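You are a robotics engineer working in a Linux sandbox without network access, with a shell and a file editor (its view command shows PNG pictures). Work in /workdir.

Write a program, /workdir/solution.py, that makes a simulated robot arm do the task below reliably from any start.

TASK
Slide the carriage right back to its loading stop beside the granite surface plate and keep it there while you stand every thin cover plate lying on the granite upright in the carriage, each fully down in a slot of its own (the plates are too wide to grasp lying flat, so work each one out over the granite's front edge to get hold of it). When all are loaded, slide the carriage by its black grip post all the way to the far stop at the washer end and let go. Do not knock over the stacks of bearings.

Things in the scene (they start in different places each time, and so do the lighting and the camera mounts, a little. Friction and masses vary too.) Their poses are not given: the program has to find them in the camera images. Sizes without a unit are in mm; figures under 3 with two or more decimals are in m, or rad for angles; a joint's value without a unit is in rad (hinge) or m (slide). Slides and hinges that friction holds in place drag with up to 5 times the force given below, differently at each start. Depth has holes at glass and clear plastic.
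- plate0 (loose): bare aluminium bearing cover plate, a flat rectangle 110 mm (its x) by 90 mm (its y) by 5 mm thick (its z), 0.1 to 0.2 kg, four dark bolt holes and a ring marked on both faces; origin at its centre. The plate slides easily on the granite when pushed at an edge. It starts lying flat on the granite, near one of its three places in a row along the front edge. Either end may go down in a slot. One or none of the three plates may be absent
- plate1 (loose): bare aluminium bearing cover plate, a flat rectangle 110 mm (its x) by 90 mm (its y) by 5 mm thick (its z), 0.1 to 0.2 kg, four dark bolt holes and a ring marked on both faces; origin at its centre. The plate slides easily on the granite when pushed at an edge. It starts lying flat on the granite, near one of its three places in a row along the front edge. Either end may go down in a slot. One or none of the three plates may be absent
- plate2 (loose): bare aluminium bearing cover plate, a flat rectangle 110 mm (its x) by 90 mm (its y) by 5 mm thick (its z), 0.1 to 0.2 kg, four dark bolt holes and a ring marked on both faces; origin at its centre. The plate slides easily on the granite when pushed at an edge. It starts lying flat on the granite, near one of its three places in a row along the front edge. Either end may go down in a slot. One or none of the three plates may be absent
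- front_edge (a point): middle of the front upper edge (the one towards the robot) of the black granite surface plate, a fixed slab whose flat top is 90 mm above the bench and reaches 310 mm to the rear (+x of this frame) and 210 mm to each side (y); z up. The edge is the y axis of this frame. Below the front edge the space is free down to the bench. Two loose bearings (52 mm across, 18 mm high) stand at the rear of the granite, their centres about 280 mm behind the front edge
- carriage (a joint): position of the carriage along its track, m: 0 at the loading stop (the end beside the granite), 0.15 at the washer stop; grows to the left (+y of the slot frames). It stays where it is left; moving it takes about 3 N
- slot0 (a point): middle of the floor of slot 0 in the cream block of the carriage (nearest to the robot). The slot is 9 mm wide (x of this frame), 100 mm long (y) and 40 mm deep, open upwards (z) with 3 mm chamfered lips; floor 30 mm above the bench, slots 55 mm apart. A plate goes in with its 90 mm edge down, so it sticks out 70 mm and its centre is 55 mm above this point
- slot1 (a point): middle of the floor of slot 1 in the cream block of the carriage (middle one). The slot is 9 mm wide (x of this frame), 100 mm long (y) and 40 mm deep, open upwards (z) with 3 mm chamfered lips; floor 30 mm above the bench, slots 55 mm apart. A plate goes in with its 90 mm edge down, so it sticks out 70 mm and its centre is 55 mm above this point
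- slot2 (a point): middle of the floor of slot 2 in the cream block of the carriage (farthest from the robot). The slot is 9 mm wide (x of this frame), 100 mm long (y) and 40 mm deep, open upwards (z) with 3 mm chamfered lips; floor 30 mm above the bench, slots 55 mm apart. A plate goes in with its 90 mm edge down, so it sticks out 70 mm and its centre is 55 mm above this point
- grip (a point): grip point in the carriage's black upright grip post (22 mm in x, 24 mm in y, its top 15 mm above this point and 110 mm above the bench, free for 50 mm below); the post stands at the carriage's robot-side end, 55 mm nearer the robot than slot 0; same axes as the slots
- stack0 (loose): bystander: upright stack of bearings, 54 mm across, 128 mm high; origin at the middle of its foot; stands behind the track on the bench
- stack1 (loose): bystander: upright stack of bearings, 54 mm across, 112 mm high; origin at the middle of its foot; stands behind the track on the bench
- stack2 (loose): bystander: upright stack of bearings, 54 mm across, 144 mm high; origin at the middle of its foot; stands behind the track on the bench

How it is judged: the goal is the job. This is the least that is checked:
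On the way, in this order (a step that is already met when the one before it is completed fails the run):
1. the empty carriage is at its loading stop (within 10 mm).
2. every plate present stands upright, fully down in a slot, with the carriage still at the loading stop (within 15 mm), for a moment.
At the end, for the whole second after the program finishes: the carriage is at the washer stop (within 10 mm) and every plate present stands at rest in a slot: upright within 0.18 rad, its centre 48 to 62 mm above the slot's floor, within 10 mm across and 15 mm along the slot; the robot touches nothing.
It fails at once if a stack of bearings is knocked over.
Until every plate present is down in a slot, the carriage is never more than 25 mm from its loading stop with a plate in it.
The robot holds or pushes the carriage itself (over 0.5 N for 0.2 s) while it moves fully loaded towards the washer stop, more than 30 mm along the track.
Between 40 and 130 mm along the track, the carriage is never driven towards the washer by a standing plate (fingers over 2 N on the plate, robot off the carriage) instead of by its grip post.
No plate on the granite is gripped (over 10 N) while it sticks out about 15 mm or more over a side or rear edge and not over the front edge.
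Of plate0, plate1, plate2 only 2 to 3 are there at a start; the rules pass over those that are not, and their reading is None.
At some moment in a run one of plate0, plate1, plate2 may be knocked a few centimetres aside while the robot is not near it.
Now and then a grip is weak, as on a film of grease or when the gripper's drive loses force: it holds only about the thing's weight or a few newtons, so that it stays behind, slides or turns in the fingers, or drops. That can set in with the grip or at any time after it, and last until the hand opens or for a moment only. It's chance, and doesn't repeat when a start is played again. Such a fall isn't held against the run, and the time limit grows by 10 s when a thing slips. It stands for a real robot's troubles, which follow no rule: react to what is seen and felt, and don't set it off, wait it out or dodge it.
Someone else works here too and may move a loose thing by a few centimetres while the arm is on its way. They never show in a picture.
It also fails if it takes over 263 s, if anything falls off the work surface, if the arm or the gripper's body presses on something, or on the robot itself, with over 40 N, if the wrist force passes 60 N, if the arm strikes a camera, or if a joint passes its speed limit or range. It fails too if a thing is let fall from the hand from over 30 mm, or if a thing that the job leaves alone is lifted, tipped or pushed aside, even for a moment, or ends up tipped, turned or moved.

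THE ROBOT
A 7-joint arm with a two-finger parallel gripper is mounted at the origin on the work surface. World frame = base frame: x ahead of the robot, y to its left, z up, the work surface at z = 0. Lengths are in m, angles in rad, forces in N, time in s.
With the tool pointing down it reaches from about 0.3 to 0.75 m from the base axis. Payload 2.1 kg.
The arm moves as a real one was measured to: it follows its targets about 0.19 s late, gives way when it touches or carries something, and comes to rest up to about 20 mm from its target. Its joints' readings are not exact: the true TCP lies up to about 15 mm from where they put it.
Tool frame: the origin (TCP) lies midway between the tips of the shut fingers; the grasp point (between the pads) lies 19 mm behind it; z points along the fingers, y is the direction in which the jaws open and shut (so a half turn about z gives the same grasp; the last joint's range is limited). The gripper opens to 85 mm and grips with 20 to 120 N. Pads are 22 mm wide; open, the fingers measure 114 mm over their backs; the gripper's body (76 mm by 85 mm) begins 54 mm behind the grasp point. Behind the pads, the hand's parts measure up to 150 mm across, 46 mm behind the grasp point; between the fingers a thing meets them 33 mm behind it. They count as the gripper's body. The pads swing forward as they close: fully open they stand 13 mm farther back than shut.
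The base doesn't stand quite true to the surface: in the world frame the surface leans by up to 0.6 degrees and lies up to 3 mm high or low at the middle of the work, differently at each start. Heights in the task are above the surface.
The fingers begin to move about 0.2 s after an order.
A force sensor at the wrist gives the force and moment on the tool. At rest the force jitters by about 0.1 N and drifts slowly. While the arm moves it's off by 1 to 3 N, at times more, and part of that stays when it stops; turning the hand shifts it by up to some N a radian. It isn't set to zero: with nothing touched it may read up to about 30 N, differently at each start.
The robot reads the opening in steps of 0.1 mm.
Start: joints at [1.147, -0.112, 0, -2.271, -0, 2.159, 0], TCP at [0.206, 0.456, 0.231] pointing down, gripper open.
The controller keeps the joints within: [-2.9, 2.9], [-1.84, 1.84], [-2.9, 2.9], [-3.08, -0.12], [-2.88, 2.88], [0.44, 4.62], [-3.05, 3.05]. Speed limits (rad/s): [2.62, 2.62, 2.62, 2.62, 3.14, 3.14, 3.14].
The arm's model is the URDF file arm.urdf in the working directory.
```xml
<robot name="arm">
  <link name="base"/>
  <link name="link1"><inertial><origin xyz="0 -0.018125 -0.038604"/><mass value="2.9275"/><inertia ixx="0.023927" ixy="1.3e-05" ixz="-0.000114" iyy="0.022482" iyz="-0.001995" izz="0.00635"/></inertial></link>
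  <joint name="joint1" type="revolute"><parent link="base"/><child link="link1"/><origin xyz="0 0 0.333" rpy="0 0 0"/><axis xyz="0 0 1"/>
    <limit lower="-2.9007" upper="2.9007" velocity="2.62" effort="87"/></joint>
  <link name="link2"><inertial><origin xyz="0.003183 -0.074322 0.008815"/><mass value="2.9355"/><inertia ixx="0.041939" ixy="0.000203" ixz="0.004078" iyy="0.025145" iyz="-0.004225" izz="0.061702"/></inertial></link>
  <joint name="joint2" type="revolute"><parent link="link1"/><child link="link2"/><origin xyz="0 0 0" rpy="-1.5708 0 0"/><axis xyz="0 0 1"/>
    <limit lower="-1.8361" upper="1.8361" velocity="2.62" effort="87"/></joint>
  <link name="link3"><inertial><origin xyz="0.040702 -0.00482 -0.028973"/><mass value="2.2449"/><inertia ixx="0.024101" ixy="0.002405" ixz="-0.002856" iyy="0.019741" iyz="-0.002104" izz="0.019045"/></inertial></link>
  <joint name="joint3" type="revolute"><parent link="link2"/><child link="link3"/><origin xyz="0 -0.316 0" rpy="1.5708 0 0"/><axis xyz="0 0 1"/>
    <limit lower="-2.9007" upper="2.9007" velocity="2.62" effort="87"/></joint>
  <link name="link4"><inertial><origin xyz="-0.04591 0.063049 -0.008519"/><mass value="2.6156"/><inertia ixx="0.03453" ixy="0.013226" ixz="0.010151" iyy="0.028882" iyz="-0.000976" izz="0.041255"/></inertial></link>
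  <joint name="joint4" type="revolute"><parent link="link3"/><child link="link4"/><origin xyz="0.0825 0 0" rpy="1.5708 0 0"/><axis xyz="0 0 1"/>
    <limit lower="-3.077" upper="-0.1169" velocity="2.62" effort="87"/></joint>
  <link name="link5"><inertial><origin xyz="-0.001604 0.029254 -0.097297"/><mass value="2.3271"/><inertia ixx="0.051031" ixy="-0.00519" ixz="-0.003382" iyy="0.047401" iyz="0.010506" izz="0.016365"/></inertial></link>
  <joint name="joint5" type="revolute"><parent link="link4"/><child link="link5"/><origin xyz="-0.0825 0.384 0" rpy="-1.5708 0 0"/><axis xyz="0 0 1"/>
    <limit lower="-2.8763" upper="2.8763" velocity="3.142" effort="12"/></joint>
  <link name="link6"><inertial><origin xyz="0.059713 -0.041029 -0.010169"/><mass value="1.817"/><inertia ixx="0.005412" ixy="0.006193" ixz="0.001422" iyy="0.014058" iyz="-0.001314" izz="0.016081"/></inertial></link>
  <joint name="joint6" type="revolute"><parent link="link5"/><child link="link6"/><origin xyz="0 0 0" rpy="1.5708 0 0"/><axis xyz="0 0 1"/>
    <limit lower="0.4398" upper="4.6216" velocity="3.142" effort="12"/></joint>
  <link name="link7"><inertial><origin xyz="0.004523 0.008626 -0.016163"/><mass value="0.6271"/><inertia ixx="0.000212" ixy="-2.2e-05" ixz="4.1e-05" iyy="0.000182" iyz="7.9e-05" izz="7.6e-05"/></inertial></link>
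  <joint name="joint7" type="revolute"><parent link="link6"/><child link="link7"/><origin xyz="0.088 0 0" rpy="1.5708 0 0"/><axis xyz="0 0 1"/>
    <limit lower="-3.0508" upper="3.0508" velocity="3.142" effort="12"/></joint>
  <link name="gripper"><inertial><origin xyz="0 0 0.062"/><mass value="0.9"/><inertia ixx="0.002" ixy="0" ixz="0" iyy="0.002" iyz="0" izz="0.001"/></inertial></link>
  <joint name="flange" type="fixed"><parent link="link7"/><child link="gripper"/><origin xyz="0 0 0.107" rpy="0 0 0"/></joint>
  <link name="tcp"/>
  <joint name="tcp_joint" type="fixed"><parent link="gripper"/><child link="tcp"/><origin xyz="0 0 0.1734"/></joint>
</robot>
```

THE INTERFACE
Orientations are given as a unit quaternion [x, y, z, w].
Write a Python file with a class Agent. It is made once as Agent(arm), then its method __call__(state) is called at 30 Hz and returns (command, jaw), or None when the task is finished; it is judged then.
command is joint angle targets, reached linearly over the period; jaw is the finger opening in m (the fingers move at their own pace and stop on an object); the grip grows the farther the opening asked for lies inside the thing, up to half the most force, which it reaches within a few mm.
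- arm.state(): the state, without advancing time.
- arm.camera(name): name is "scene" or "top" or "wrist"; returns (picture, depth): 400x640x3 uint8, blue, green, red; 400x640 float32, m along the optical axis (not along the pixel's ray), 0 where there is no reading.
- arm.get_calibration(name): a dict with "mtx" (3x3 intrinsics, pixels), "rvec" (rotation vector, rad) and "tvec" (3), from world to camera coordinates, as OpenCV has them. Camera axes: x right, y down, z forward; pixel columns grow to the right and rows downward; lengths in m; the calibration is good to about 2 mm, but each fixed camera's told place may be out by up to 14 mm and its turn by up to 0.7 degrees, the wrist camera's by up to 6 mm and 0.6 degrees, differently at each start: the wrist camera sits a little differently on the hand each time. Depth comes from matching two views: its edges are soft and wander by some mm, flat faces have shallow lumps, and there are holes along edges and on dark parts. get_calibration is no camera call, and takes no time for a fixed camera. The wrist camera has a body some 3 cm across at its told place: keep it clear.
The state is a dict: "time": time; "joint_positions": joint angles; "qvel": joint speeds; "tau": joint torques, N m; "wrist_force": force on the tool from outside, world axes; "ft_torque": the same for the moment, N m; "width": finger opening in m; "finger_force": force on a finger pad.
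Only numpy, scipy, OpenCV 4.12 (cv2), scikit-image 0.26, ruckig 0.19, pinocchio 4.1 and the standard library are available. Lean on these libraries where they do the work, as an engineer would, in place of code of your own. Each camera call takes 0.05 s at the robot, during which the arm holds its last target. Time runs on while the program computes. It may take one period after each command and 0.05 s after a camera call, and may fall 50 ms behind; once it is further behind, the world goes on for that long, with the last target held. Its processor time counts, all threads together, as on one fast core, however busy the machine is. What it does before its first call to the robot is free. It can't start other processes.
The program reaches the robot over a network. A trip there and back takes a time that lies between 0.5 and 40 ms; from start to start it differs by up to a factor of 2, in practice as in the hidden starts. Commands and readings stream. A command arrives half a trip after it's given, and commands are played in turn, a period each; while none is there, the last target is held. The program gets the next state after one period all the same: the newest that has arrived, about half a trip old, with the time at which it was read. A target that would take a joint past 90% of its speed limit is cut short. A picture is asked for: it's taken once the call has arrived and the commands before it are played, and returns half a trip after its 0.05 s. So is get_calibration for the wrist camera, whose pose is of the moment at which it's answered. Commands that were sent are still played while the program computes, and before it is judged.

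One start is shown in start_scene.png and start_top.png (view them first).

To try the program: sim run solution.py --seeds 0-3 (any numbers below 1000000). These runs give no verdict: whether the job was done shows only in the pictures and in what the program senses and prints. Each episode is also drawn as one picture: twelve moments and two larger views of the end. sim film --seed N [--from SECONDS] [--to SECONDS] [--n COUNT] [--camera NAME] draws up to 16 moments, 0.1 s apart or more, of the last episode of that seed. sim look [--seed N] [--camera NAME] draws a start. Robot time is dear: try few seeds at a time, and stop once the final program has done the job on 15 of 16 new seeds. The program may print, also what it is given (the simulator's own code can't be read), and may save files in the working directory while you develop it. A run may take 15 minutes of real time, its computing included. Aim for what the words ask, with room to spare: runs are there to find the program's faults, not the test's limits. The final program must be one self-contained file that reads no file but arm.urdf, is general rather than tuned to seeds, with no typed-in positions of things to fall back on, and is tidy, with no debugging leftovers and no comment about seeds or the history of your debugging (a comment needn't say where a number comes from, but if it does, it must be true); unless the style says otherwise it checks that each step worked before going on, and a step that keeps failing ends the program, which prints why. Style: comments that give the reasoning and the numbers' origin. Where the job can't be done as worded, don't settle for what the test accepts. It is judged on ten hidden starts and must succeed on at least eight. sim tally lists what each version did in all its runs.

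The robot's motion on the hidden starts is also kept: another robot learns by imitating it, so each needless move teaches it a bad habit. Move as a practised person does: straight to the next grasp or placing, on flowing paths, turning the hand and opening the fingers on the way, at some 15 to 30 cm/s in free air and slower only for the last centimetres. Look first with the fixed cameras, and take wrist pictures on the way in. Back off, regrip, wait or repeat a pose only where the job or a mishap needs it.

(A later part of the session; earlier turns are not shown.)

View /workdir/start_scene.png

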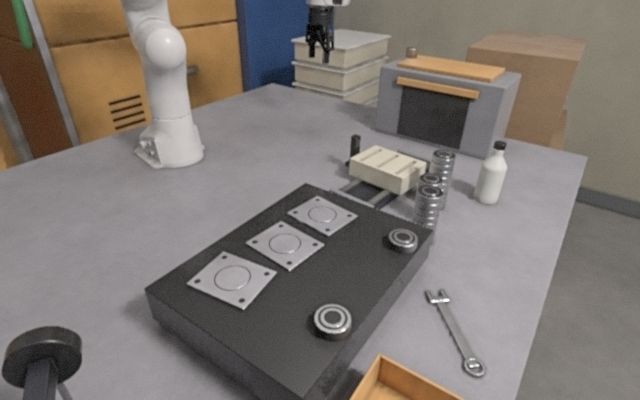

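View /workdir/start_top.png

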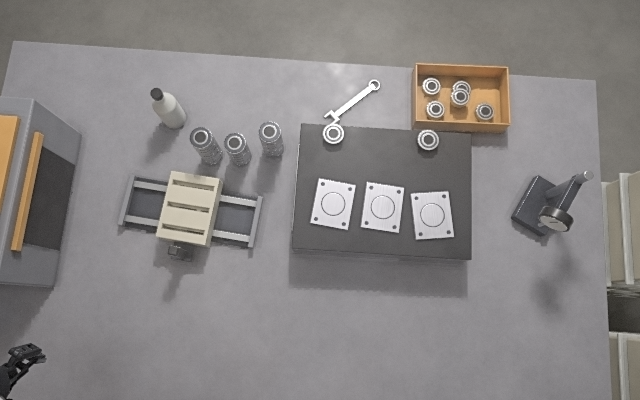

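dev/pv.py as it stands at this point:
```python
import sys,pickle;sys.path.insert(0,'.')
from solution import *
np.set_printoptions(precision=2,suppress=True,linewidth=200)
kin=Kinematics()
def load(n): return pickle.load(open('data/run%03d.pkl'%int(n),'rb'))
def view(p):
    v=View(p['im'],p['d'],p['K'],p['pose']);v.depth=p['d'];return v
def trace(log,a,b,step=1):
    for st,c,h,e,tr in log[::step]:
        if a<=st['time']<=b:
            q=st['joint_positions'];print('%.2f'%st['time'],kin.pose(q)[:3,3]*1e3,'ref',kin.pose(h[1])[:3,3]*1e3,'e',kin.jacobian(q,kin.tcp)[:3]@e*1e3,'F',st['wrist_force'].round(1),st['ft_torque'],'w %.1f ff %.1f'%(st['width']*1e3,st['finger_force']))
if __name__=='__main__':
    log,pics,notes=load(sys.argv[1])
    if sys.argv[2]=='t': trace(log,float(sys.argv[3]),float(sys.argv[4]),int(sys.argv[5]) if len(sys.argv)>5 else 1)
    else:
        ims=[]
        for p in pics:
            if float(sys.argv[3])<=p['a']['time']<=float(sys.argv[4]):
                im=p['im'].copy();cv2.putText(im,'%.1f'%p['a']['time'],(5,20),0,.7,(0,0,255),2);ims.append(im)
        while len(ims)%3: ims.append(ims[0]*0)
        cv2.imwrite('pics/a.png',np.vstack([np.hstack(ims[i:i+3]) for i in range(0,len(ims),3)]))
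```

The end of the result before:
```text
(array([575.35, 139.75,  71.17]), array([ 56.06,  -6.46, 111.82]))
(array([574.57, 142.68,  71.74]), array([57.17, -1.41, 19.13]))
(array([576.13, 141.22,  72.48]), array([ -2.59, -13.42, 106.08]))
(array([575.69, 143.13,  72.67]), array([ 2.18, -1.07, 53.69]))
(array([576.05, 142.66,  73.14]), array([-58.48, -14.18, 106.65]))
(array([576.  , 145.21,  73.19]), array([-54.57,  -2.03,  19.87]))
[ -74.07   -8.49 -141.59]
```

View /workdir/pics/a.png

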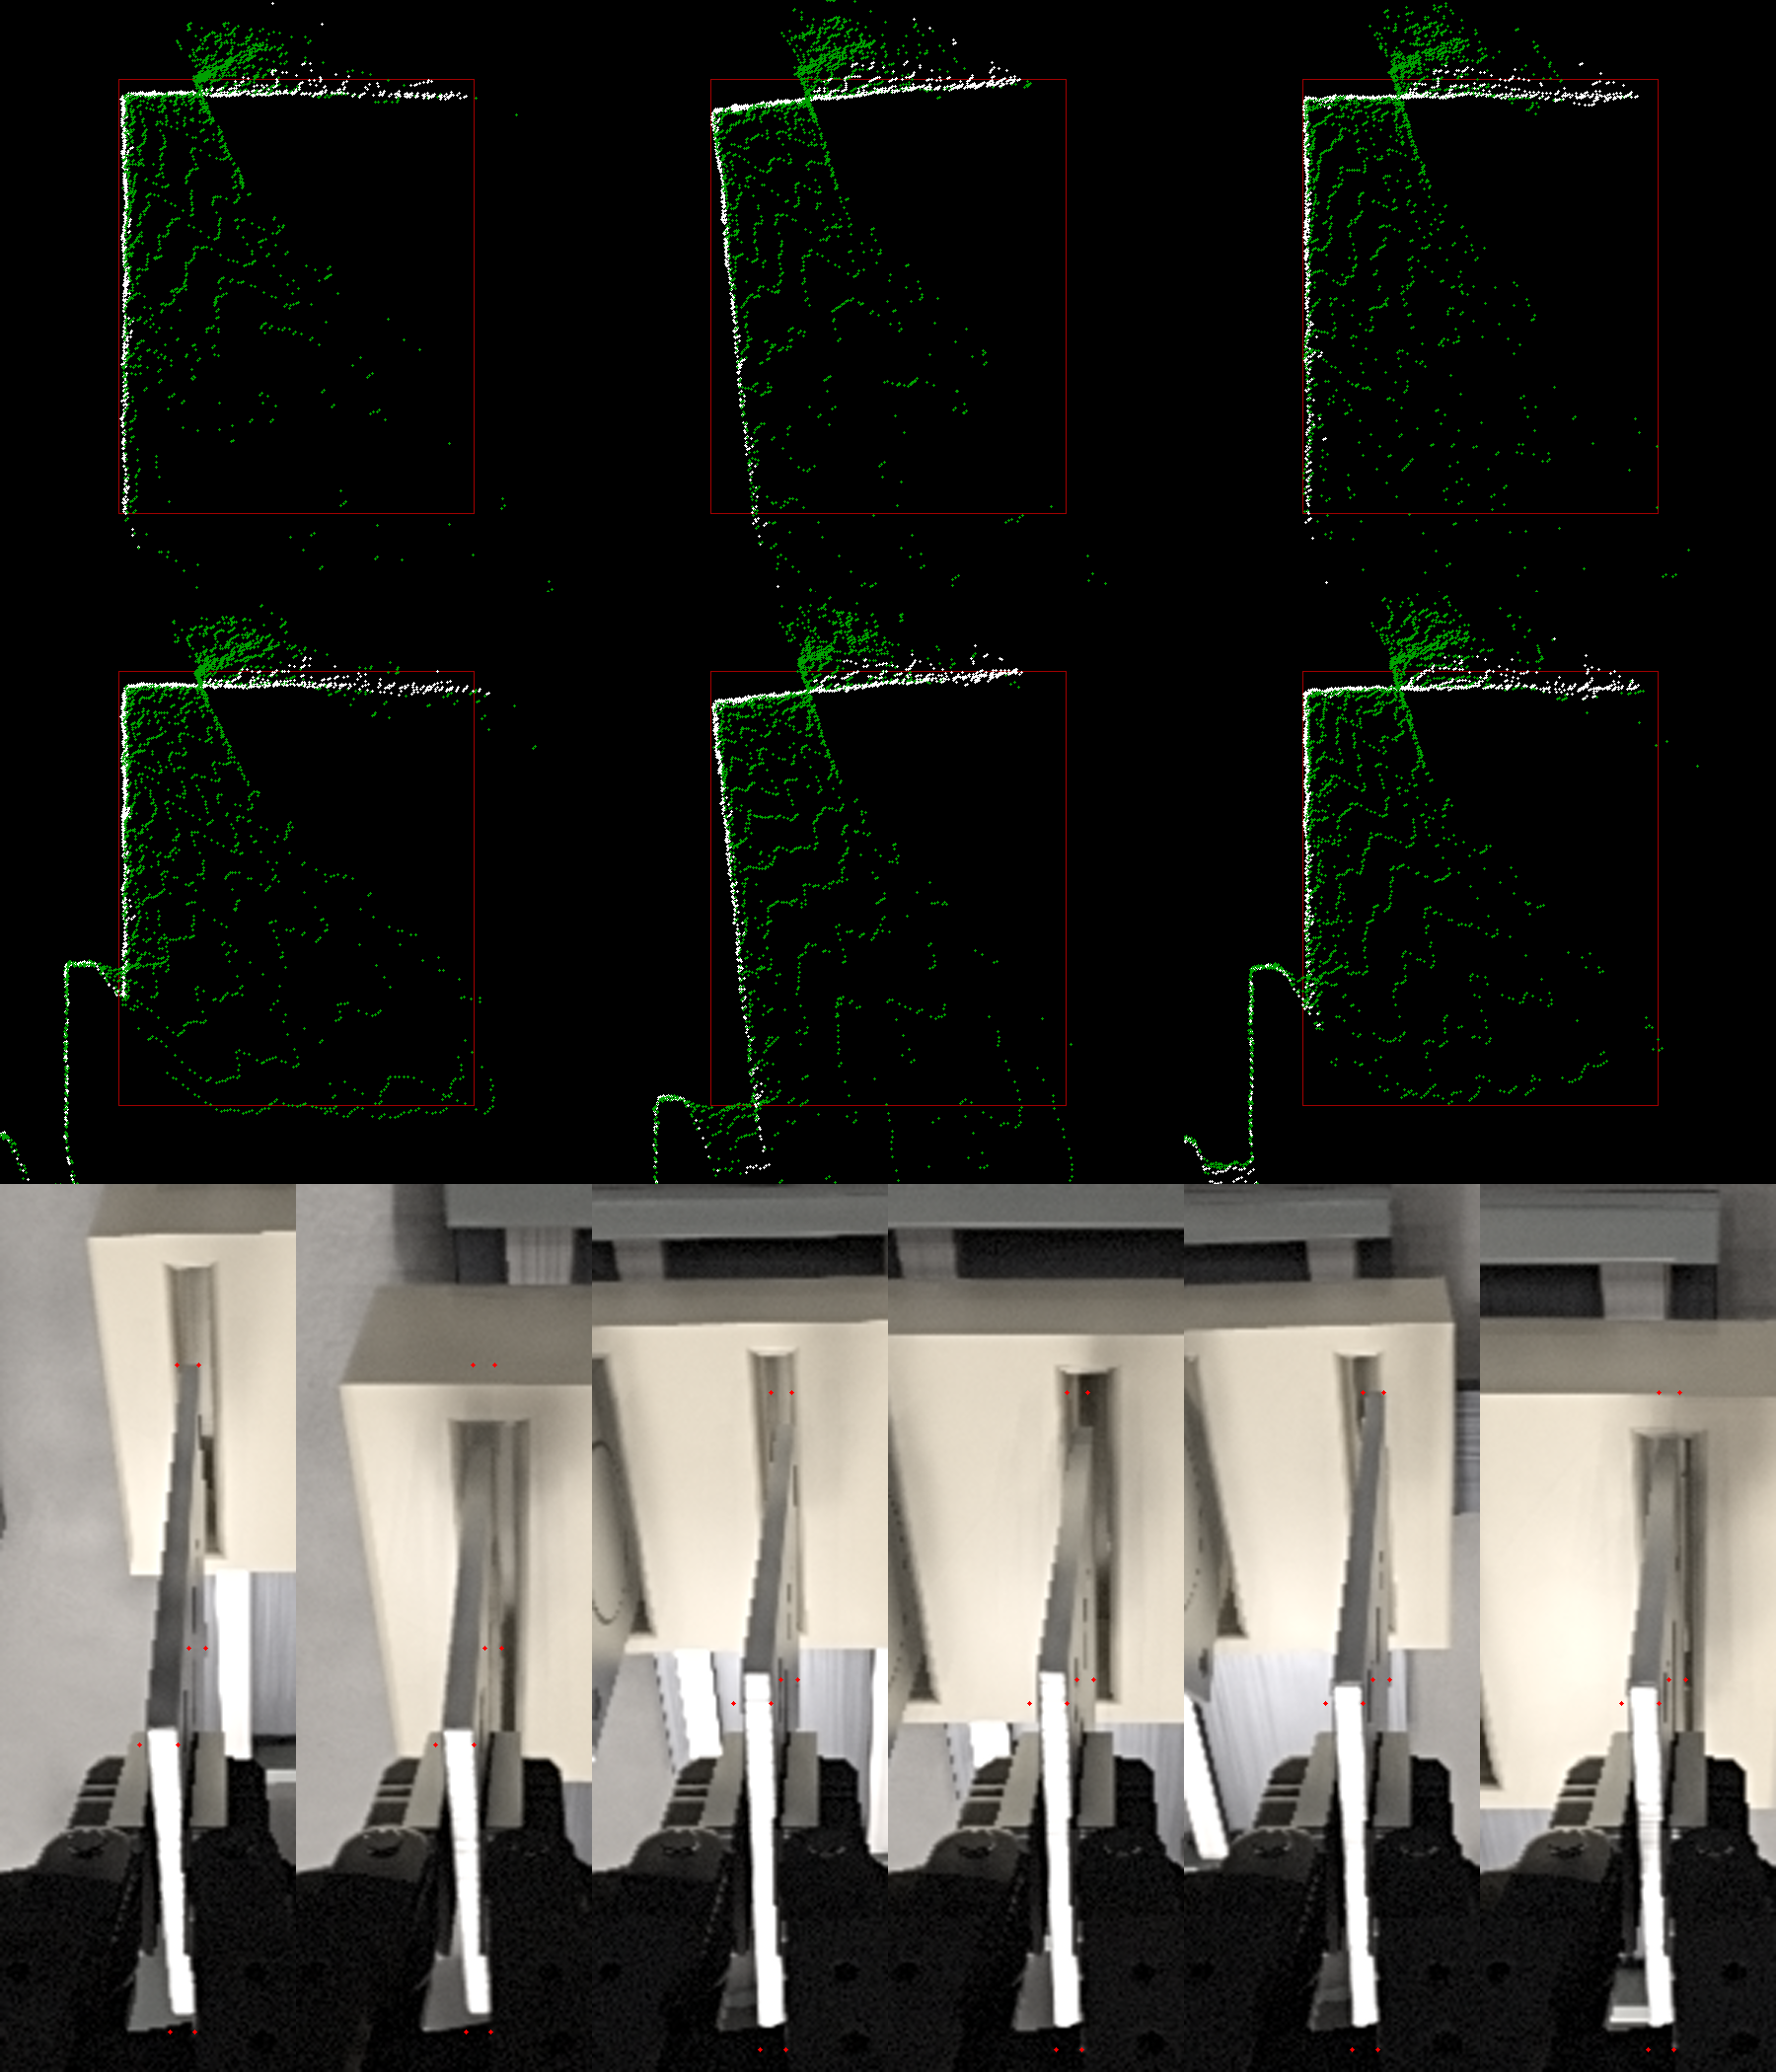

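```bash
cd /workdir; python dev/pv.py 0 t 27 30.6 3 | cut -c1-6,70-200; python dev/pv.py 0 t 2.5 5.6 2; python dev/pv.py 0 t 49 52.5 3; cat > dev/h2.py <<'E'
from pv import *
def draw(im,v,T,size,col=(0,0,255),k=1):
    c=np.array([[1,1],[1,-1],[-1,-1],[-1,1]])*size/2;u,w=v.project(transform(T,np.c_[c,np.zeros(4)]))
    cv2.polylines(im,[np.round((np.c_[u,w]*k+(k-1)/2)*16).astype(np.int32)],True,col,1,cv2.LINE_AA,4)
log,pics,notes=load(0);ims=[]
for t,w in notes:
    if w[0]=='pick':
        p=min(pics,key=lambda p:abs(p['a']['time']-t));v=view(p);im=cv2.resize(p['im'],None,fx=4,fy=4,interpolation=cv2.INTER_CUBIC);draw(im,v,w[3],PLATE,k=4);draw(im,v,w[1],GRANITE,k=4);ims.append(im[400:1300,1300:1900])
cv2.imwrite('pics/a.png',np.hstack(ims))
E
python dev/h2.py
```

View /workdir/pics/a.png

```text
27.00 6 -0.4  -0.78] F [-2.6 -1.4 -8.1] [-0.36  1.18  0.02] w 36.0 ff 0.0
27.10 4 -0.23 -0.33] F [-1.7 -1.2 -7.7] [-0.35  1.17  0.01] w 36.0 ff 0.0
27.20 5 -0.12 -0.35] F [-1.5 -2.  -8.3] [-0.34  1.15  0.02] w 36.0 ff 0.0
27.30 2  0.05 -0.57] F [-1.2 -1.6 -7.4] [-0.35  1.18  0.01] w 36.0 ff 0.0
27.40 7  0.16 -0.69] F [-1.6 -1.7 -7.2] [-0.35  1.17  0.02] w 36.0 ff 0.0
27.50 6 -0.04 -0.8 ] F [-1.4 -2.1 -7.4] [-0.35  1.17  0.01] w 36.0 ff 0.0
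27.60 8 -0.06 -0.78] F [-1.7 -2.  -7.2] [-0.33  1.15  0.03] w 36.0 ff 0.0
27.70 9 -0.05 -0.78] F [-1.9 -2.3 -7.1] [-0.36  1.18  0.01] w 35.5 ff 0.0
27.80 9 -0.05 -0.78] F [-1.7 -2.2 -7.3] [-0.34  1.18  0.02] w 21.4 ff 0.0
27.90 8 -0.06 -0.78] F [-1.6 -2.  -7.3] [-0.35  1.16  0.02] w 6.5 ff 0.0
28.00 5  0.04 -1.51] F [-2.  -1.4 -7.6] [-0.42  1.13  0.11] w 3.9 ff 63.4
28.10 5  0.03 -1.52] F [-2.  -1.6 -7.1] [-0.39  1.12  0.11] w 3.9 ff 63.4
28.20 5  0.16 -0.56] F [-1.7 -2.  -9.4] [-0.47  1.59  0.01] w 4.7 ff 21.9
28.30  0.16 1.06] F [ -2.   -1.9 -10. ] [-0.48  1.66  0.02] w 4.8 ff 13.0
28.40  0.08 1.35] F [-0.8 -1.2 -8.9] [-0.45  1.55  0.03] w 4.8 ff 12.9
28.50 7  0.22  1.07] F [-1.  -1.5 -8.4] [-0.43  1.48  0.02] w 4.8 ff 12.9
28.60 5 -0.2   0.95] F [-1.6 -1.8 -7.8] [-0.41  1.36 -0.02] w 4.8 ff 12.9
28.70 8 -0.14  1.7 ] F [-1.2 -2.2 -7.7] [-0.46  1.38 -0.03] w 4.8 ff 12.8
28.80 4 -0.69 -0.43] F [-1.8 -1.7 -8.6] [-0.61  1.46 -0.03] w 4.8 ff 12.8
28.90 8 -1.01 -1.14] F [-3.3 -1.2 -8.8] [-0.76  1.37 -0.04] w 4.8 ff 12.8
29.00 5 -0.69 -0.47] F [-1.2 -2.1 -8. ] [-0.92  1.18 -0.15] w 3.8 ff 65.1
29.10 2 -0.01  0.96] F [-1.5 -2.8 -9. ] [-1.12  1.14  0.03] w 3.8 ff 65.2
29.20  0.76 2.05] F [-3.2 -2.6 -8. ] [-1.27  0.97  0.02] w 3.8 ff 65.2
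29.30 43 2.43] F [ -2.1  -2.7 -10.2] [-1.36  0.8   0.01] w 3.8 ff 65.2
29.40 72 2.14] F [-1.7 -2.4 -9. ] [-1.41  0.63  0.02] w 3.8 ff 65.2
29.50 1.47] F [-0.4 -1.6 -8.7] [-1.42  0.47  0.02] w 3.8 ff 65.2
29.60 0.78] F [-1.7 -3.6 -9.8] [-1.4   0.34  0.02] w 3.8 ff 65.2
29.70 0.28] F [-2.7 -1.6 -9.3] [-1.36  0.21  0.01] w 3.8 ff 65.2
29.80 0.08] F [ -2.6  -3.4 -10.2] [-1.28  0.11  0.  ] w 3.8 ff 65.2
29.90 0.05] F [ -3.4  -3.7 -10.7] [-1.19  0.05 -0.01] w 3.8 ff 65.2
30.00 0.1 ] F [ -1.6  -4.6 -10.1] [-1.1  -0.01 -0.02] w 3.8 ff 65.1
30.10 0.08] F [ -1.4  -4.5 -11.1] [-0.99 -0.03 -0.03] w 3.8 ff 65.1
30.20 1 -0.04] F [ -1.4  -2.7 -10.1] [-0.89 -0.02 -0.02] w 3.8 ff 65.1
30.30 4 -0.21] F [  0.1  -2.4 -10.5] [-0.79 -0.02 -0.04] w 3.8 ff 65.1
30.40 9 -0.38] F [  0.4  -2.9 -10. ] [-0.7   0.03 -0.03] w 3.8 ff 65.1
30.50 1 -0.68] F [-0.  -1.8 -9.2] [-0.58  0.07 -0.04] w 3.8 ff 65.1
30.60 6 -0.71] F [ 0.9 -0.4 -9.9] [-0.46  0.13 -0.04] w 3.8 ff 65.1
2.56 [477.12 221.29 111.96] ref [475.86 220.69  93.52] e [-1.09  1.62 -0.52] F [-1.2 -2.9 -7.3] [ 0.15 -0.05 -0.01] w 54.9 ff 0.0
2.62 [477.04 219.94 102.64] ref [475.81 219.9   87.24] e [-1.1   1.83 -0.46] F [-1.4 -3.3 -7.9] [ 0.14 -0.03 -0.01] w 54.9 ff 0.0
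2.69 [476.89 219.15  94.2 ] ref [475.78 219.45  83.62] e [-1.03  1.57 -0.46] F [-1.7 -2.9 -8.7] [ 0.14 -0.05 -0.01] w 54.9 ff 0.0
2.76 [476.74 218.88  87.73] ref [475.77 219.29  82.34] e [-0.93  1.01 -0.5 ] F [-1.2 -1.9 -9.6] [ 0.16 -0.03 -0.02] w 54.9 ff 0.0
2.83 [476.58 218.95  83.79] ref [475.76 219.28  82.23] e [-0.8   0.46 -0.44] F [-2.  -2.9 -9.1] [ 0.16 -0.04 -0.02] w 54.9 ff 0.0
2.89 [476.42 219.06  82.07] ref [475.76 219.28  82.23] e [-0.66  0.2   0.03] F [-1.9 -2.4 -8.8] [ 0.18 -0.06 -0.  ] w 54.9 ff 0.0
2.96 [476.29 219.04  81.74] ref [475.76 219.28  82.23] e [-0.52  0.24  0.48] F [-1.7 -2.6 -8.3] [ 0.16 -0.01 -0.02] w 54.9 ff 0.0
3.02 [476.29 219.04  81.74] ref [475.76 219.28  82.23] e [-0.53  0.24  0.48] F [-1.4 -2.8 -8.8] [ 0.18 -0.01 -0.01] w 50.3 ff 0.0
3.09 [476.32 219.06  81.82] ref [475.76 219.28  82.23] e [-0.56  0.22  0.41] F [-1.  -2.4 -8.3] [ 0.19 -0.05 -0.  ] w 40.6 ff 0.0
3.16 [476.36 219.11  81.94] ref [475.76 219.28  82.23] e [-0.61  0.17  0.28] F [-1.4 -2.  -7.8] [ 0.44 -0.03  0.  ] w 30.6 ff 0.9
3.23 [476.45 220.2   82.71] ref [475.76 219.28  82.23] e [-0.69 -0.93 -0.48] F [  2.3   0.5 -18. ] [ 0.8  -0.92  0.11] w 23.3 ff 59.7
3.29 [476.42 220.15  82.67] ref [476.42 220.13  82.67] e [-0.66 -0.87 -0.44] F [  2.4  -1.4 -11.6] [ 0.11 -0.91  0.08] w 23.3 ff 60.9
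3.36 [476.41 220.15  82.66] ref [476.37 219.65  82.67] e [-0.65 -0.87 -0.44] F [  2.2  -0.9 -11.6] [ 0.3  -0.86  0.11] w 23.3 ff 60.9
3.42 [476.42 220.15  82.67] ref [476.21 217.95  82.66] e [-0.03 -0.05 -0.02] F [  2.4  -1.3 -11.8] [ 0.25 -0.88  0.1 ] w 23.3 ff 60.9
3.49 [476.49 220.08  82.66] ref [475.9  214.59  82.63] e [-0.09 -0.15  0.01] F [  0.    0.3 -10.1] [ 0.59 -0.29  0.03] w 23.3 ff 61.0
3.56 [476.49 219.94  82.64] ref [475.42 209.57  82.6 ] e [-0.17 -0.83  0.02] F [ 0.3  1.5 -9.6] [ 0.77 -0.24 -0.02] w 23.3 ff 61.0
3.62 [476.41 218.84  82.63] ref [474.84 203.33  82.55] e [-0.33 -2.27  0.02] F [ 0.6  1.9 -9. ] [ 0.83 -0.2  -0.06] w 23.3 ff 61.0
3.69 [476.11 215.7   82.57] ref [474.21 196.65  82.51] e [-0.43 -3.45  0.04] F [ 0.2  2.8 -8.4] [ 1.03 -0.11 -0.07] w 23.3 ff 61.2
3.76 [475.58 210.38  82.5 ] ref [473.62 190.34  82.46] e [-0.44 -3.94  0.08] F [-0.8  3.4 -8.3] [ 1.15 -0.04 -0.06] w 23.3 ff 61.3
3.83 [474.87 203.48  82.4 ] ref [473.1  184.81  82.43] e [-0.36 -3.7   0.14] F [-0.7  3.  -8.1] [ 1.19 -0.03 -0.05] w 23.3 ff 61.3
3.89 [474.11 195.97  82.29] ref [472.67 180.28  82.39] e [-0.22 -2.8   0.19] F [-0.9  2.7 -8.1] [ 1.23 -0.03 -0.02] w 23.3 ff 61.3
3.96 [473.37 188.7   82.19] ref [472.35 176.84  82.37] e [-0.04 -1.47  0.25] F [-0.8  2.  -8.7] [ 1.24 -0.09 -0.01] w 23.3 ff 61.3
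4.03 [472.73 182.4   82.12] ref [472.12 174.38  82.35] e [ 0.12 -0.2   0.29] F [-0.5  1.1 -9.4] [ 1.17 -0.15 -0.  ] w 23.3 ff 61.3
4.09 [472.25 177.54  82.06] ref [471.93 172.37  82.34] e [0.23 0.7  0.32] F [-0.2  0.9 -8.9] [ 1.11 -0.19  0.01] w 23.3 ff 61.2
4.16 [471.92 174.18  82.02] ref [471.74 170.37  82.33] e [0.24 0.64 0.33] F [-1.4  1.3 -8.8] [ 1.06 -0.23  0.01] w 23.3 ff 61.2
4.22 [471.71 171.95  82.  ] ref [471.56 168.38  82.31] e [0.23 0.52 0.34] F [-0.2  1.6 -9.2] [ 0.97 -0.22 -0.  ] w 23.3 ff 61.2
4.29 [471.57 170.45  81.99] ref [471.37 166.39  82.3 ] e [0.21 0.34 0.34] F [ 0.2  1.7 -9.5] [ 0.94 -0.24  0.01] w 23.3 ff 61.1
4.36 [471.46 169.28  81.97] ref [471.18 164.4   82.28] e [0.18 0.05 0.35] F [ 0.   1.5 -9.2] [ 0.93 -0.23 -0.  ] w 23.3 ff 61.1
4.42 [471.35 168.04  81.95] ref [471.   162.41  82.27] e [ 0.11 -0.7   0.35] F [-0.2  1.8 -8.8] [ 0.96 -0.21 -0.  ] w 23.3 ff 61.1
4.49 [471.2  166.57  81.93] ref [470.81 160.42  82.26] e [ 0.07 -1.22  0.36] F [-0.1  2.5 -8.6] [ 1.  -0.2  0. ] w 23.3 ff 61.1
4.56 [471.03 164.83  81.91] ref [470.62 158.43  82.24] e [ 0.06 -1.48  0.37] F [-0.   2.  -8.8] [ 1.02 -0.18 -0.01] w 23.3 ff 61.1
4.62 [470.83 162.83  81.88] ref [470.44 156.44  82.23] e [ 0.07 -1.47  0.38] F [-0.2  1.7 -8.8] [ 1.06 -0.18 -0.02] w 23.3 ff 61.1
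4.69 [470.61 160.6   81.86] ref [470.25 154.44  82.22] e [ 0.1  -1.23  0.39] F [-0.1  1.6 -8.4] [ 1.1  -0.18 -0.  ] w 23.3 ff 61.3
4.76 [470.5  158.85  81.88] ref [470.06 152.45  82.2 ] e [ 0.03 -1.47  0.35] F [  2.4  10.1 -18.3] [ 3.24 -0.73 -0.08] w 23.3 ff 60.1
4.83 [470.51 158.98  81.83] ref [469.87 150.46  82.19] e [-0.16 -3.6   0.4 ] F [ 0.1  5.7 -7.6] [ 1.75  0.02 -0.13] w 23.3 ff 61.6
4.89 [470.5  158.97  81.84] ref [469.69 148.47  82.17] e [-0.31 -5.59  0.37] F [  2.    7.1 -11.6] [ 2.23 -0.36 -0.13] w 23.3 ff 61.1
4.96 [470.5  158.9   81.82] ref [469.5  146.48  82.16] e [-0.47 -7.52  0.39] F [  1.7   9.  -11. ] [ 2.62 -0.29 -0.13] w 23.3 ff 61.2
5.03 [470.5  158.85  81.82] ref [470.5  158.85  81.82] e [-0.62 -9.49  0.38] F [  2.3  10.2 -11. ] [ 2.95 -0.32 -0.14] w 23.3 ff 61.1
5.09 [470.51 158.81  81.81] ref [470.5  158.85  81.82] e [ -0.76 -11.46   0.38] F [  2.5  12.  -11.2] [ 3.26 -0.33 -0.17] w 23.3 ff 61.1
5.16 [470.49 159.26  81.88] ref [470.5  158.85  81.82] e [-0.02 -1.05 -0.05] F [  3.7   1.9 -11.5] [ 0.76 -0.76 -0.25] w 23.3 ff 61.2
5.22 [470.52 159.33  81.89] ref [470.5  158.85  81.82] e [-0.02 -0.47 -0.07] F [  2.5   0.1 -10.7] [ 0.23 -0.38 -0.25] w 23.3 ff 61.5
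5.29 [470.39 159.24  81.67] ref [470.5  158.85  81.82] e [ 0.12 -0.39  0.15] F [-1.4 -2.5 -8.3] [ 0.17 -0.01 -0.01] w 28.0 ff 0.0
5.36 [470.39 159.24  81.67] ref [470.5  158.85  81.82] e [ 0.12 -0.39  0.15] F [-1.3 -2.6 -8.2] [ 0.17 -0.   -0.02] w 37.8 ff 0.0
5.42 [470.39 159.25  81.67] ref [470.5  158.85  81.89] e [ 0.11 -0.39  0.15] F [-1.4 -2.4 -8.1] [ 0.17 -0.01 -0.01] w 47.8 ff 0.0
5.49 [470.39 159.24  81.67] ref [470.5  158.85  83.72] e [ 0.11 -0.39  0.15] F [-1.3 -2.4 -8. ] [ 0.17 -0.03 -0.01] w 54.7 ff 0.0
5.56 [470.43 159.26  81.82] ref [470.5  158.85  89.81] e [ 0.07 -0.41 -0.18] F [-1.8 -2.3 -8.4] [ 0.16 -0.02 -0.02] w 54.9 ff 0.0
49.02 [469.66 157.24 162.38] ref [468.13 157.63 154.96] e [-0.75  0.2  -1.22] F [-1.6 -2.2 -6.7] [ 0.17  0.02 -0.03] w 24.1 ff 0.0
49.12 [468.12 157.65 157.95] ref [468.38 157.68 143.74] e [-0.05 -0.01 -2.33] F [-1.5 -1.4 -7.1] [ 0.2  -0.01 -0.01] w 28.7 ff 0.0
49.22 [467.97 157.89 148.32] ref [468.71 157.75 129.86] e [ 0.33 -0.22 -0.96] F [-2.1 -2.1 -6.5] [ 0.18 -0.03 -0.01] w 43.4 ff 0.0
49.32 [468.49 158.38 134.8 ] ref [469.03 157.82 115.86] e [ 0.13 -0.65 -1.05] F [-1.5 -2.1 -8.1] [ 0.18 -0.02 -0.03] w 54.8 ff 0.0
49.42 [469.03 158.78 120.45] ref [469.36 157.88 101.89] e [-0.08 -0.98 -1.  ] F [-0.7 -2.1 -7.8] [ 0.17 -0.04 -0.01] w 54.9 ff 0.0
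49.52 [469.46 158.79 106.09] ref [469.65 157.94  89.74] e [-0.18 -0.92 -0.73] F [-0.8 -2.9 -7.9] [ 0.17 -0.03 -0.01] w 54.9 ff 0.0
49.62 [470.   158.49  92.76] ref [469.81 157.97  82.96] e [-0.41 -0.56 -0.61] F [-1.1 -2.4 -8.6] [ 0.16 -0.02 -0.01] w 54.9 ff 0.0
49.72 [470.52 158.3   83.7 ] ref [469.84 157.98  81.38] e [-0.72 -0.33 -0.67] F [-0.6 -2.4 -9. ] [ 0.17 -0.02 -0.03] w 54.9 ff 0.0
49.82 [470.52 158.46  80.06] ref [469.84 157.98  81.37] e [-0.67 -0.48  1.2 ] F [-1.3 -2.5 -8.5] [ 0.17 -0.04 -0.02] w 54.9 ff 0.0
49.92 [470.38 158.44  79.73] ref [469.84 157.98  81.37] e [-0.53 -0.46  1.65] F [-1.3 -2.5 -8.1] [ 0.16 -0.03 -0.02] w 54.5 ff 0.0
50.02 [470.26 158.34  80.28] ref [469.84 157.98  81.37] e [-0.41 -0.36  1.09] F [-1.6 -2.7 -7.9] [ 0.18 -0.04 -0.01] w 40.6 ff 0.0
50.12 [470.27 158.27  81.23] ref [469.84 157.98  81.37] e [-0.43 -0.29  0.14] F [-1.4 -2.2 -8.2] [ 0.37 -0.04 -0.  ] w 25.5 ff 0.8
50.22 [470.28 159.39  81.54] ref [470.28 159.42  81.54] e [-0.44 -1.41 -0.17] F [  4.5   0.  -13.4] [ 0.1  -1.4   0.15] w 23.3 ff 62.0
50.32 [470.28 159.39  81.54] ref [470.44 161.11  81.55] e [-0.43 -1.41 -0.17] F [  4.5  -0.1 -13.4] [ 0.01 -1.41  0.16] w 23.3 ff 62.0
50.42 [470.4  159.52  81.53] ref [471.06 167.63  81.6 ] e [-0.07  0.47  0.01] F [-1.6 -4.8 -6.5] [-0.86  0.03 -0.03] w 23.3 ff 63.2
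50.52 [470.47 160.2   81.56] ref [472.17 179.52  81.68] e [0.21 3.31 0.01] F [-2.6 -8.6 -6.8] [-0.9   0.2   0.07] w 23.3 ff 63.2
50.62 [471.15 167.05  81.66] ref [473.55 194.23  81.78] e [ 0.22  4.05 -0.04] F [ -3.6 -10.3  -7.9] [-1.23  0.21  0.08] w 23.3 ff 63.1
50.72 [472.72 182.36  81.84] ref [474.96 209.17  81.89] e [-0.09  2.2  -0.12] F [-0.9 -9.7 -9.3] [-1.6   0.09  0.  ] w 23.3 ff 62.9
50.82 [474.75 202.59  82.07] ref [476.36 224.1   81.99] e [-0.53 -1.17 -0.24] F [-0.7 -9.2 -9.8] [-1.99 -0.02 -0.11] w 23.3 ff 62.6
50.92 [476.8  223.2   82.28] ref [477.76 239.04  82.09] e [-0.75 -2.5  -0.32] F [ 0.6 -8.1 -8.6] [-2.12 -0.04 -0.13] w 23.3 ff 62.6
51.02 [478.56 241.12  82.45] ref [479.16 253.97  82.2 ] e [-0.88 -2.82 -0.37] F [-0.3 -8.  -8.7] [-2.    0.   -0.14] w 23.3 ff 62.6
51.12 [480.05 256.33  82.6 ] ref [480.56 268.9   82.3 ] e [-0.97 -3.09 -0.42] F [ 0.1 -7.2 -9. ] [-1.93  0.05 -0.11] w 23.3 ff 62.9
51.22 [481.4  270.08  82.74] ref [481.9  283.17  82.4 ] e [-0.93 -1.95 -0.46] F [-1.1 -7.8 -8.9] [-1.89  0.05 -0.08] w 23.3 ff 62.9
51.32 [482.73 283.39  82.87] ref [482.96 294.43  82.48] e [-0.97 -1.67 -0.49] F [-0.9 -7.4 -8.1] [-1.78  0.03 -0.05] w 23.3 ff 62.9
51.42 [483.91 295.23  83.  ] ref [483.63 301.52  82.53] e [-1.03 -1.56 -0.54] F [-0.3 -8.2 -7.6] [-1.75  0.   -0.05] w 23.3 ff 62.8
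51.52 [484.8  304.1   83.09] ref [483.98 305.24  82.55] e [-1.17 -2.66 -0.57] F [-0.7 -6.2 -8.6] [-1.71 -0.01 -0.05] w 23.3 ff 62.7
51.62 [485.32 309.58  83.15] ref [484.26 308.23  82.57] e [-1.34 -4.42 -0.6 ] F [-0.8 -6.7 -7.3] [-1.76 -0.02 -0.09] w 23.3 ff 62.7
51.72 [485.3  309.58  83.13] ref [484.54 311.22  82.59] e [-1.06 -1.5  -0.56] F [ -3.1 -10.8  -6.4] [-1.9   0.29 -0.02] w 23.3 ff 63.3
51.82 [485.28 309.66  83.16] ref [484.82 314.2   82.61] e [-0.83  0.63 -0.57] F [ -3.  -12.3  -7.1] [-2.25  0.16 -0.01] w 23.3 ff 63.2
51.92 [485.28 309.78  83.19] ref [485.28 309.78  83.19] e [-0.64  2.49 -0.59] F [ -3.8 -15.1  -6.7] [-2.8   0.26  0.01] w 23.3 ff 63.2
52.02 [485.28 309.83  83.22] ref [485.28 309.78  83.19] e [-0.34  5.42 -0.59] F [ -4.1 -17.8  -6.3] [-3.08  0.32  0.05] w 23.3 ff 63.1
52.12 [485.27 309.1   83.01] ref [485.28 309.78  83.19] e [0.01 0.68 0.18] F [-3.9 -5.2 -5.8] [0.11 0.3  0.04] w 23.3 ff 63.2
52.22 [485.17 309.01  82.79] ref [485.28 309.78  83.19] e [0.11 0.77 0.4 ] F [-1.6 -2.2 -7.5] [ 0.21 -0.04 -0.01] w 32.8 ff 0.0
52.32 [485.17 309.01  82.78] ref [485.28 309.77  83.24] e [0.11 0.77 0.41] F [-1.8 -2.6 -7.8] [ 0.19 -0.03 -0.02] w 47.8 ff 0.0
52.42 [485.17 309.01  82.78] ref [485.2  309.71  86.15] e [0.11 0.77 0.41] F [-1.8 -2.6 -8.1] [ 0.17 -0.01 -0.01] w 54.9 ff 0.0
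```

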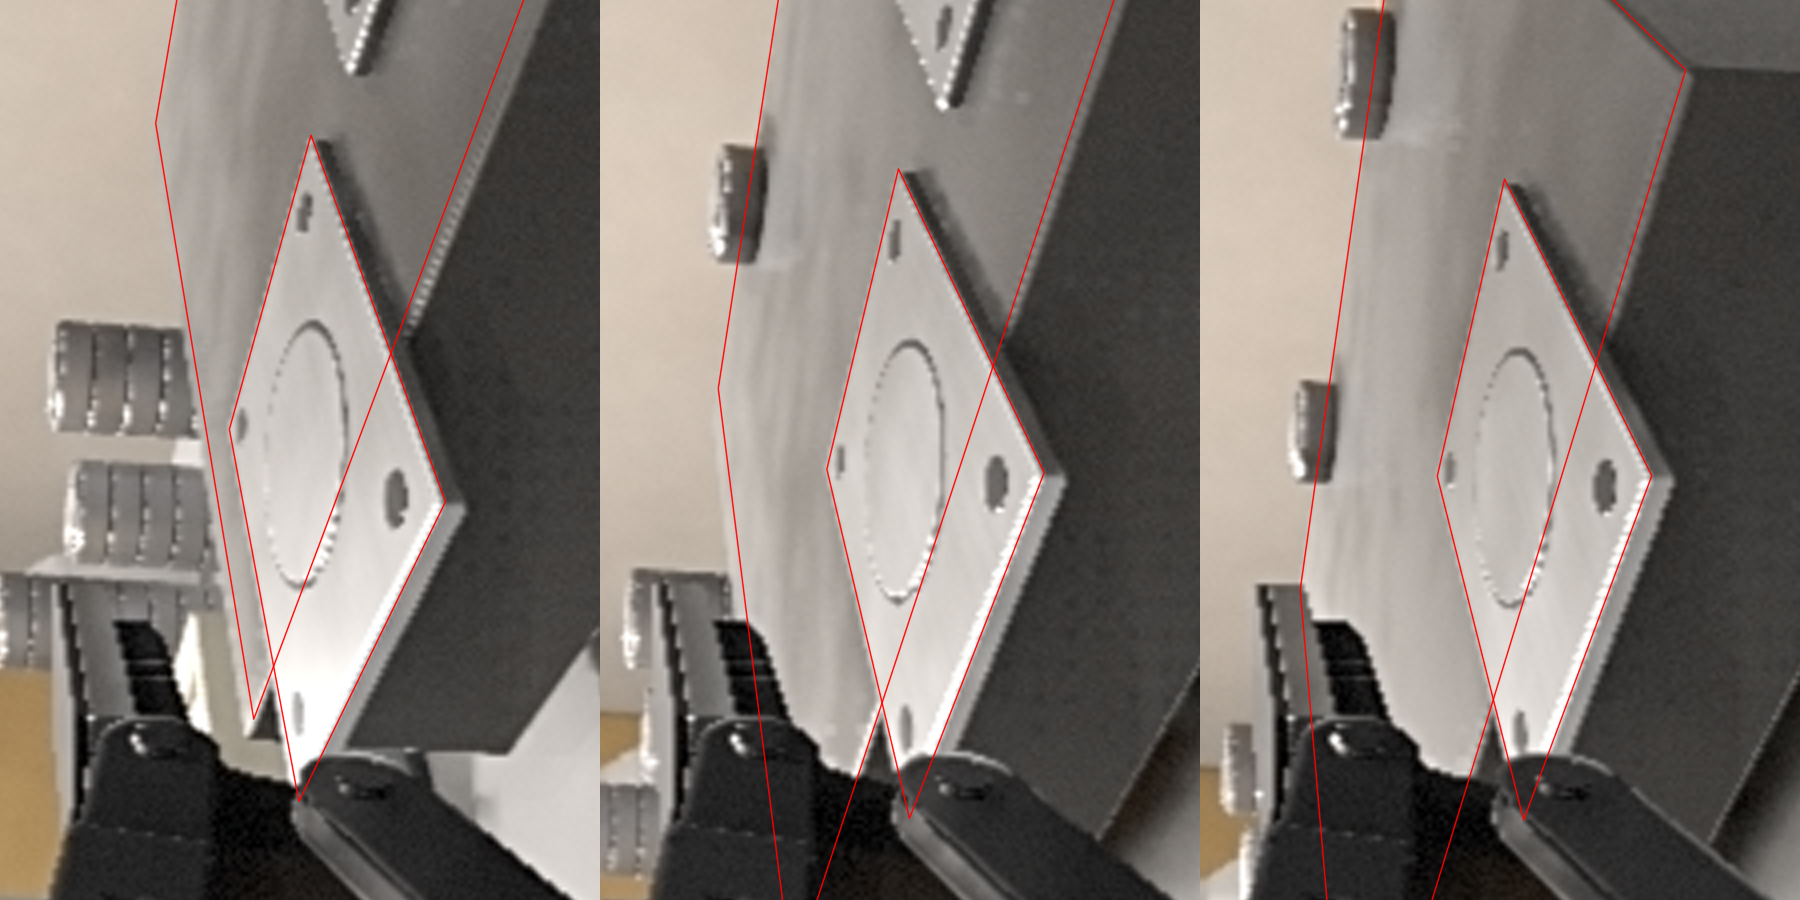

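```bash
cd /workdir; cat > dev/e2.py <<'E'
exec(open('dev/w.py').read())
W=Agent
class Agent(W):
    def job(s):
        block,way,plates=s.survey();g=s.granite_from_top;P=g@max(plates,key=lambda p:p[1,3]);s.jaw=.06
        at=lambda y,z=.11:P@shift(.05,y,z)@DOWN
        yield from s.move(at(.08),.3,-.3,.45,DOWN_POSTURE)
        v=s.look_from_wrist();g,_=refit_granite(v,g);P=refit_plate(v,g,P);s.note('s',P)
        for y in(-.08,.08,-.08,.08):
            yield from s.move(at(y),.15,.65)
            v=s.look_from_wrist();p=s.pics[-1];s.note('m',refit_plate(v,refit_granite(v,g)[0],P),p['a']['time']-p['b']['time'],s.kin.jacobian(p['a']['joint_positions'],s.kin.tcp)[1]@p['a']['qvel'])
            yield from s.follow(0.1)
        # can two fingertips pressed on a plate turn it?
        top=lambda pose,h:pose@shift(z=h-tip_setback(.06))@DOWN
        yield from s.move(top(P,.012),.14)
        s.path.add(top(P,-.015),.03,.25);s.note('t',(yield from s.feel(np.array([0,0,-1.]),3)))
        s.servo.give_way([0,0,1.]);s.servo.push=np.array([0,0,-8.]);T=s.path.goal
        yield from s.wait(.3)
        M=P@shift(.06,0)@turn(z=-.9)@np.linalg.inv(P)
        yield from s.move(P@shift(.07)@np.linalg.inv(P)@T,.06,.1)
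        yield from s.move(M@T,.06,-.2);s.note('f',s.force()-s.log[0][0]['wrist_force'])
        s.servo.push=np.zeros(3);s.servo.give_way()
        yield from s.move(shift(.02,0,.1)@s.path.goal,.2,-.2)
        v=s.look_from_wrist();s.note('r',M@P,refit_plate(v,refit_granite(v,g)[0],M@P))
E
sim run dev/e2.py --seeds 3
```

```text
seed 3: ran (15.82 s, 0.2 s of it while the program computed)
  peaks (forces smoothed over 0.04 s; joint_speed as a share of its limit): {'wrist_N': 12.13, 'joint_speed': 0.59}
  printed:
    3.3 s [597.1 -120.9 98.4 | -1.6 -1.6 11.1]
    4.1 m [595.3 -122.0 96.4 | -1.7 -1.4 11.2] 0.0667 -0.1462
    5.6 m [594.9 -120.8 96.4 | -1.7 -1.4 11.1] 0.0750 0.1453
    7.0 m [595.3 -121.8 96.4 | -1.7 -1.4 11.1] 0.0666 -0.1460
    8.4 m [595.1 -120.8 96.4 | -1.7 -1.4 11.2] 0.0750 0.1454
    10.6 t True
    13.3 f [ 1.8985 -2.3884  7.0756]
    14.5 r [656.0 -109.3 99.9 | -0.7 -2.2 -40.4] [652.9 -98.6 97.6 | -1.0 -2.0 -52.1]
    data/run001.pkl
seed 3 drawn, picture: /workdir/pics/film_10_3.png
1 run
```

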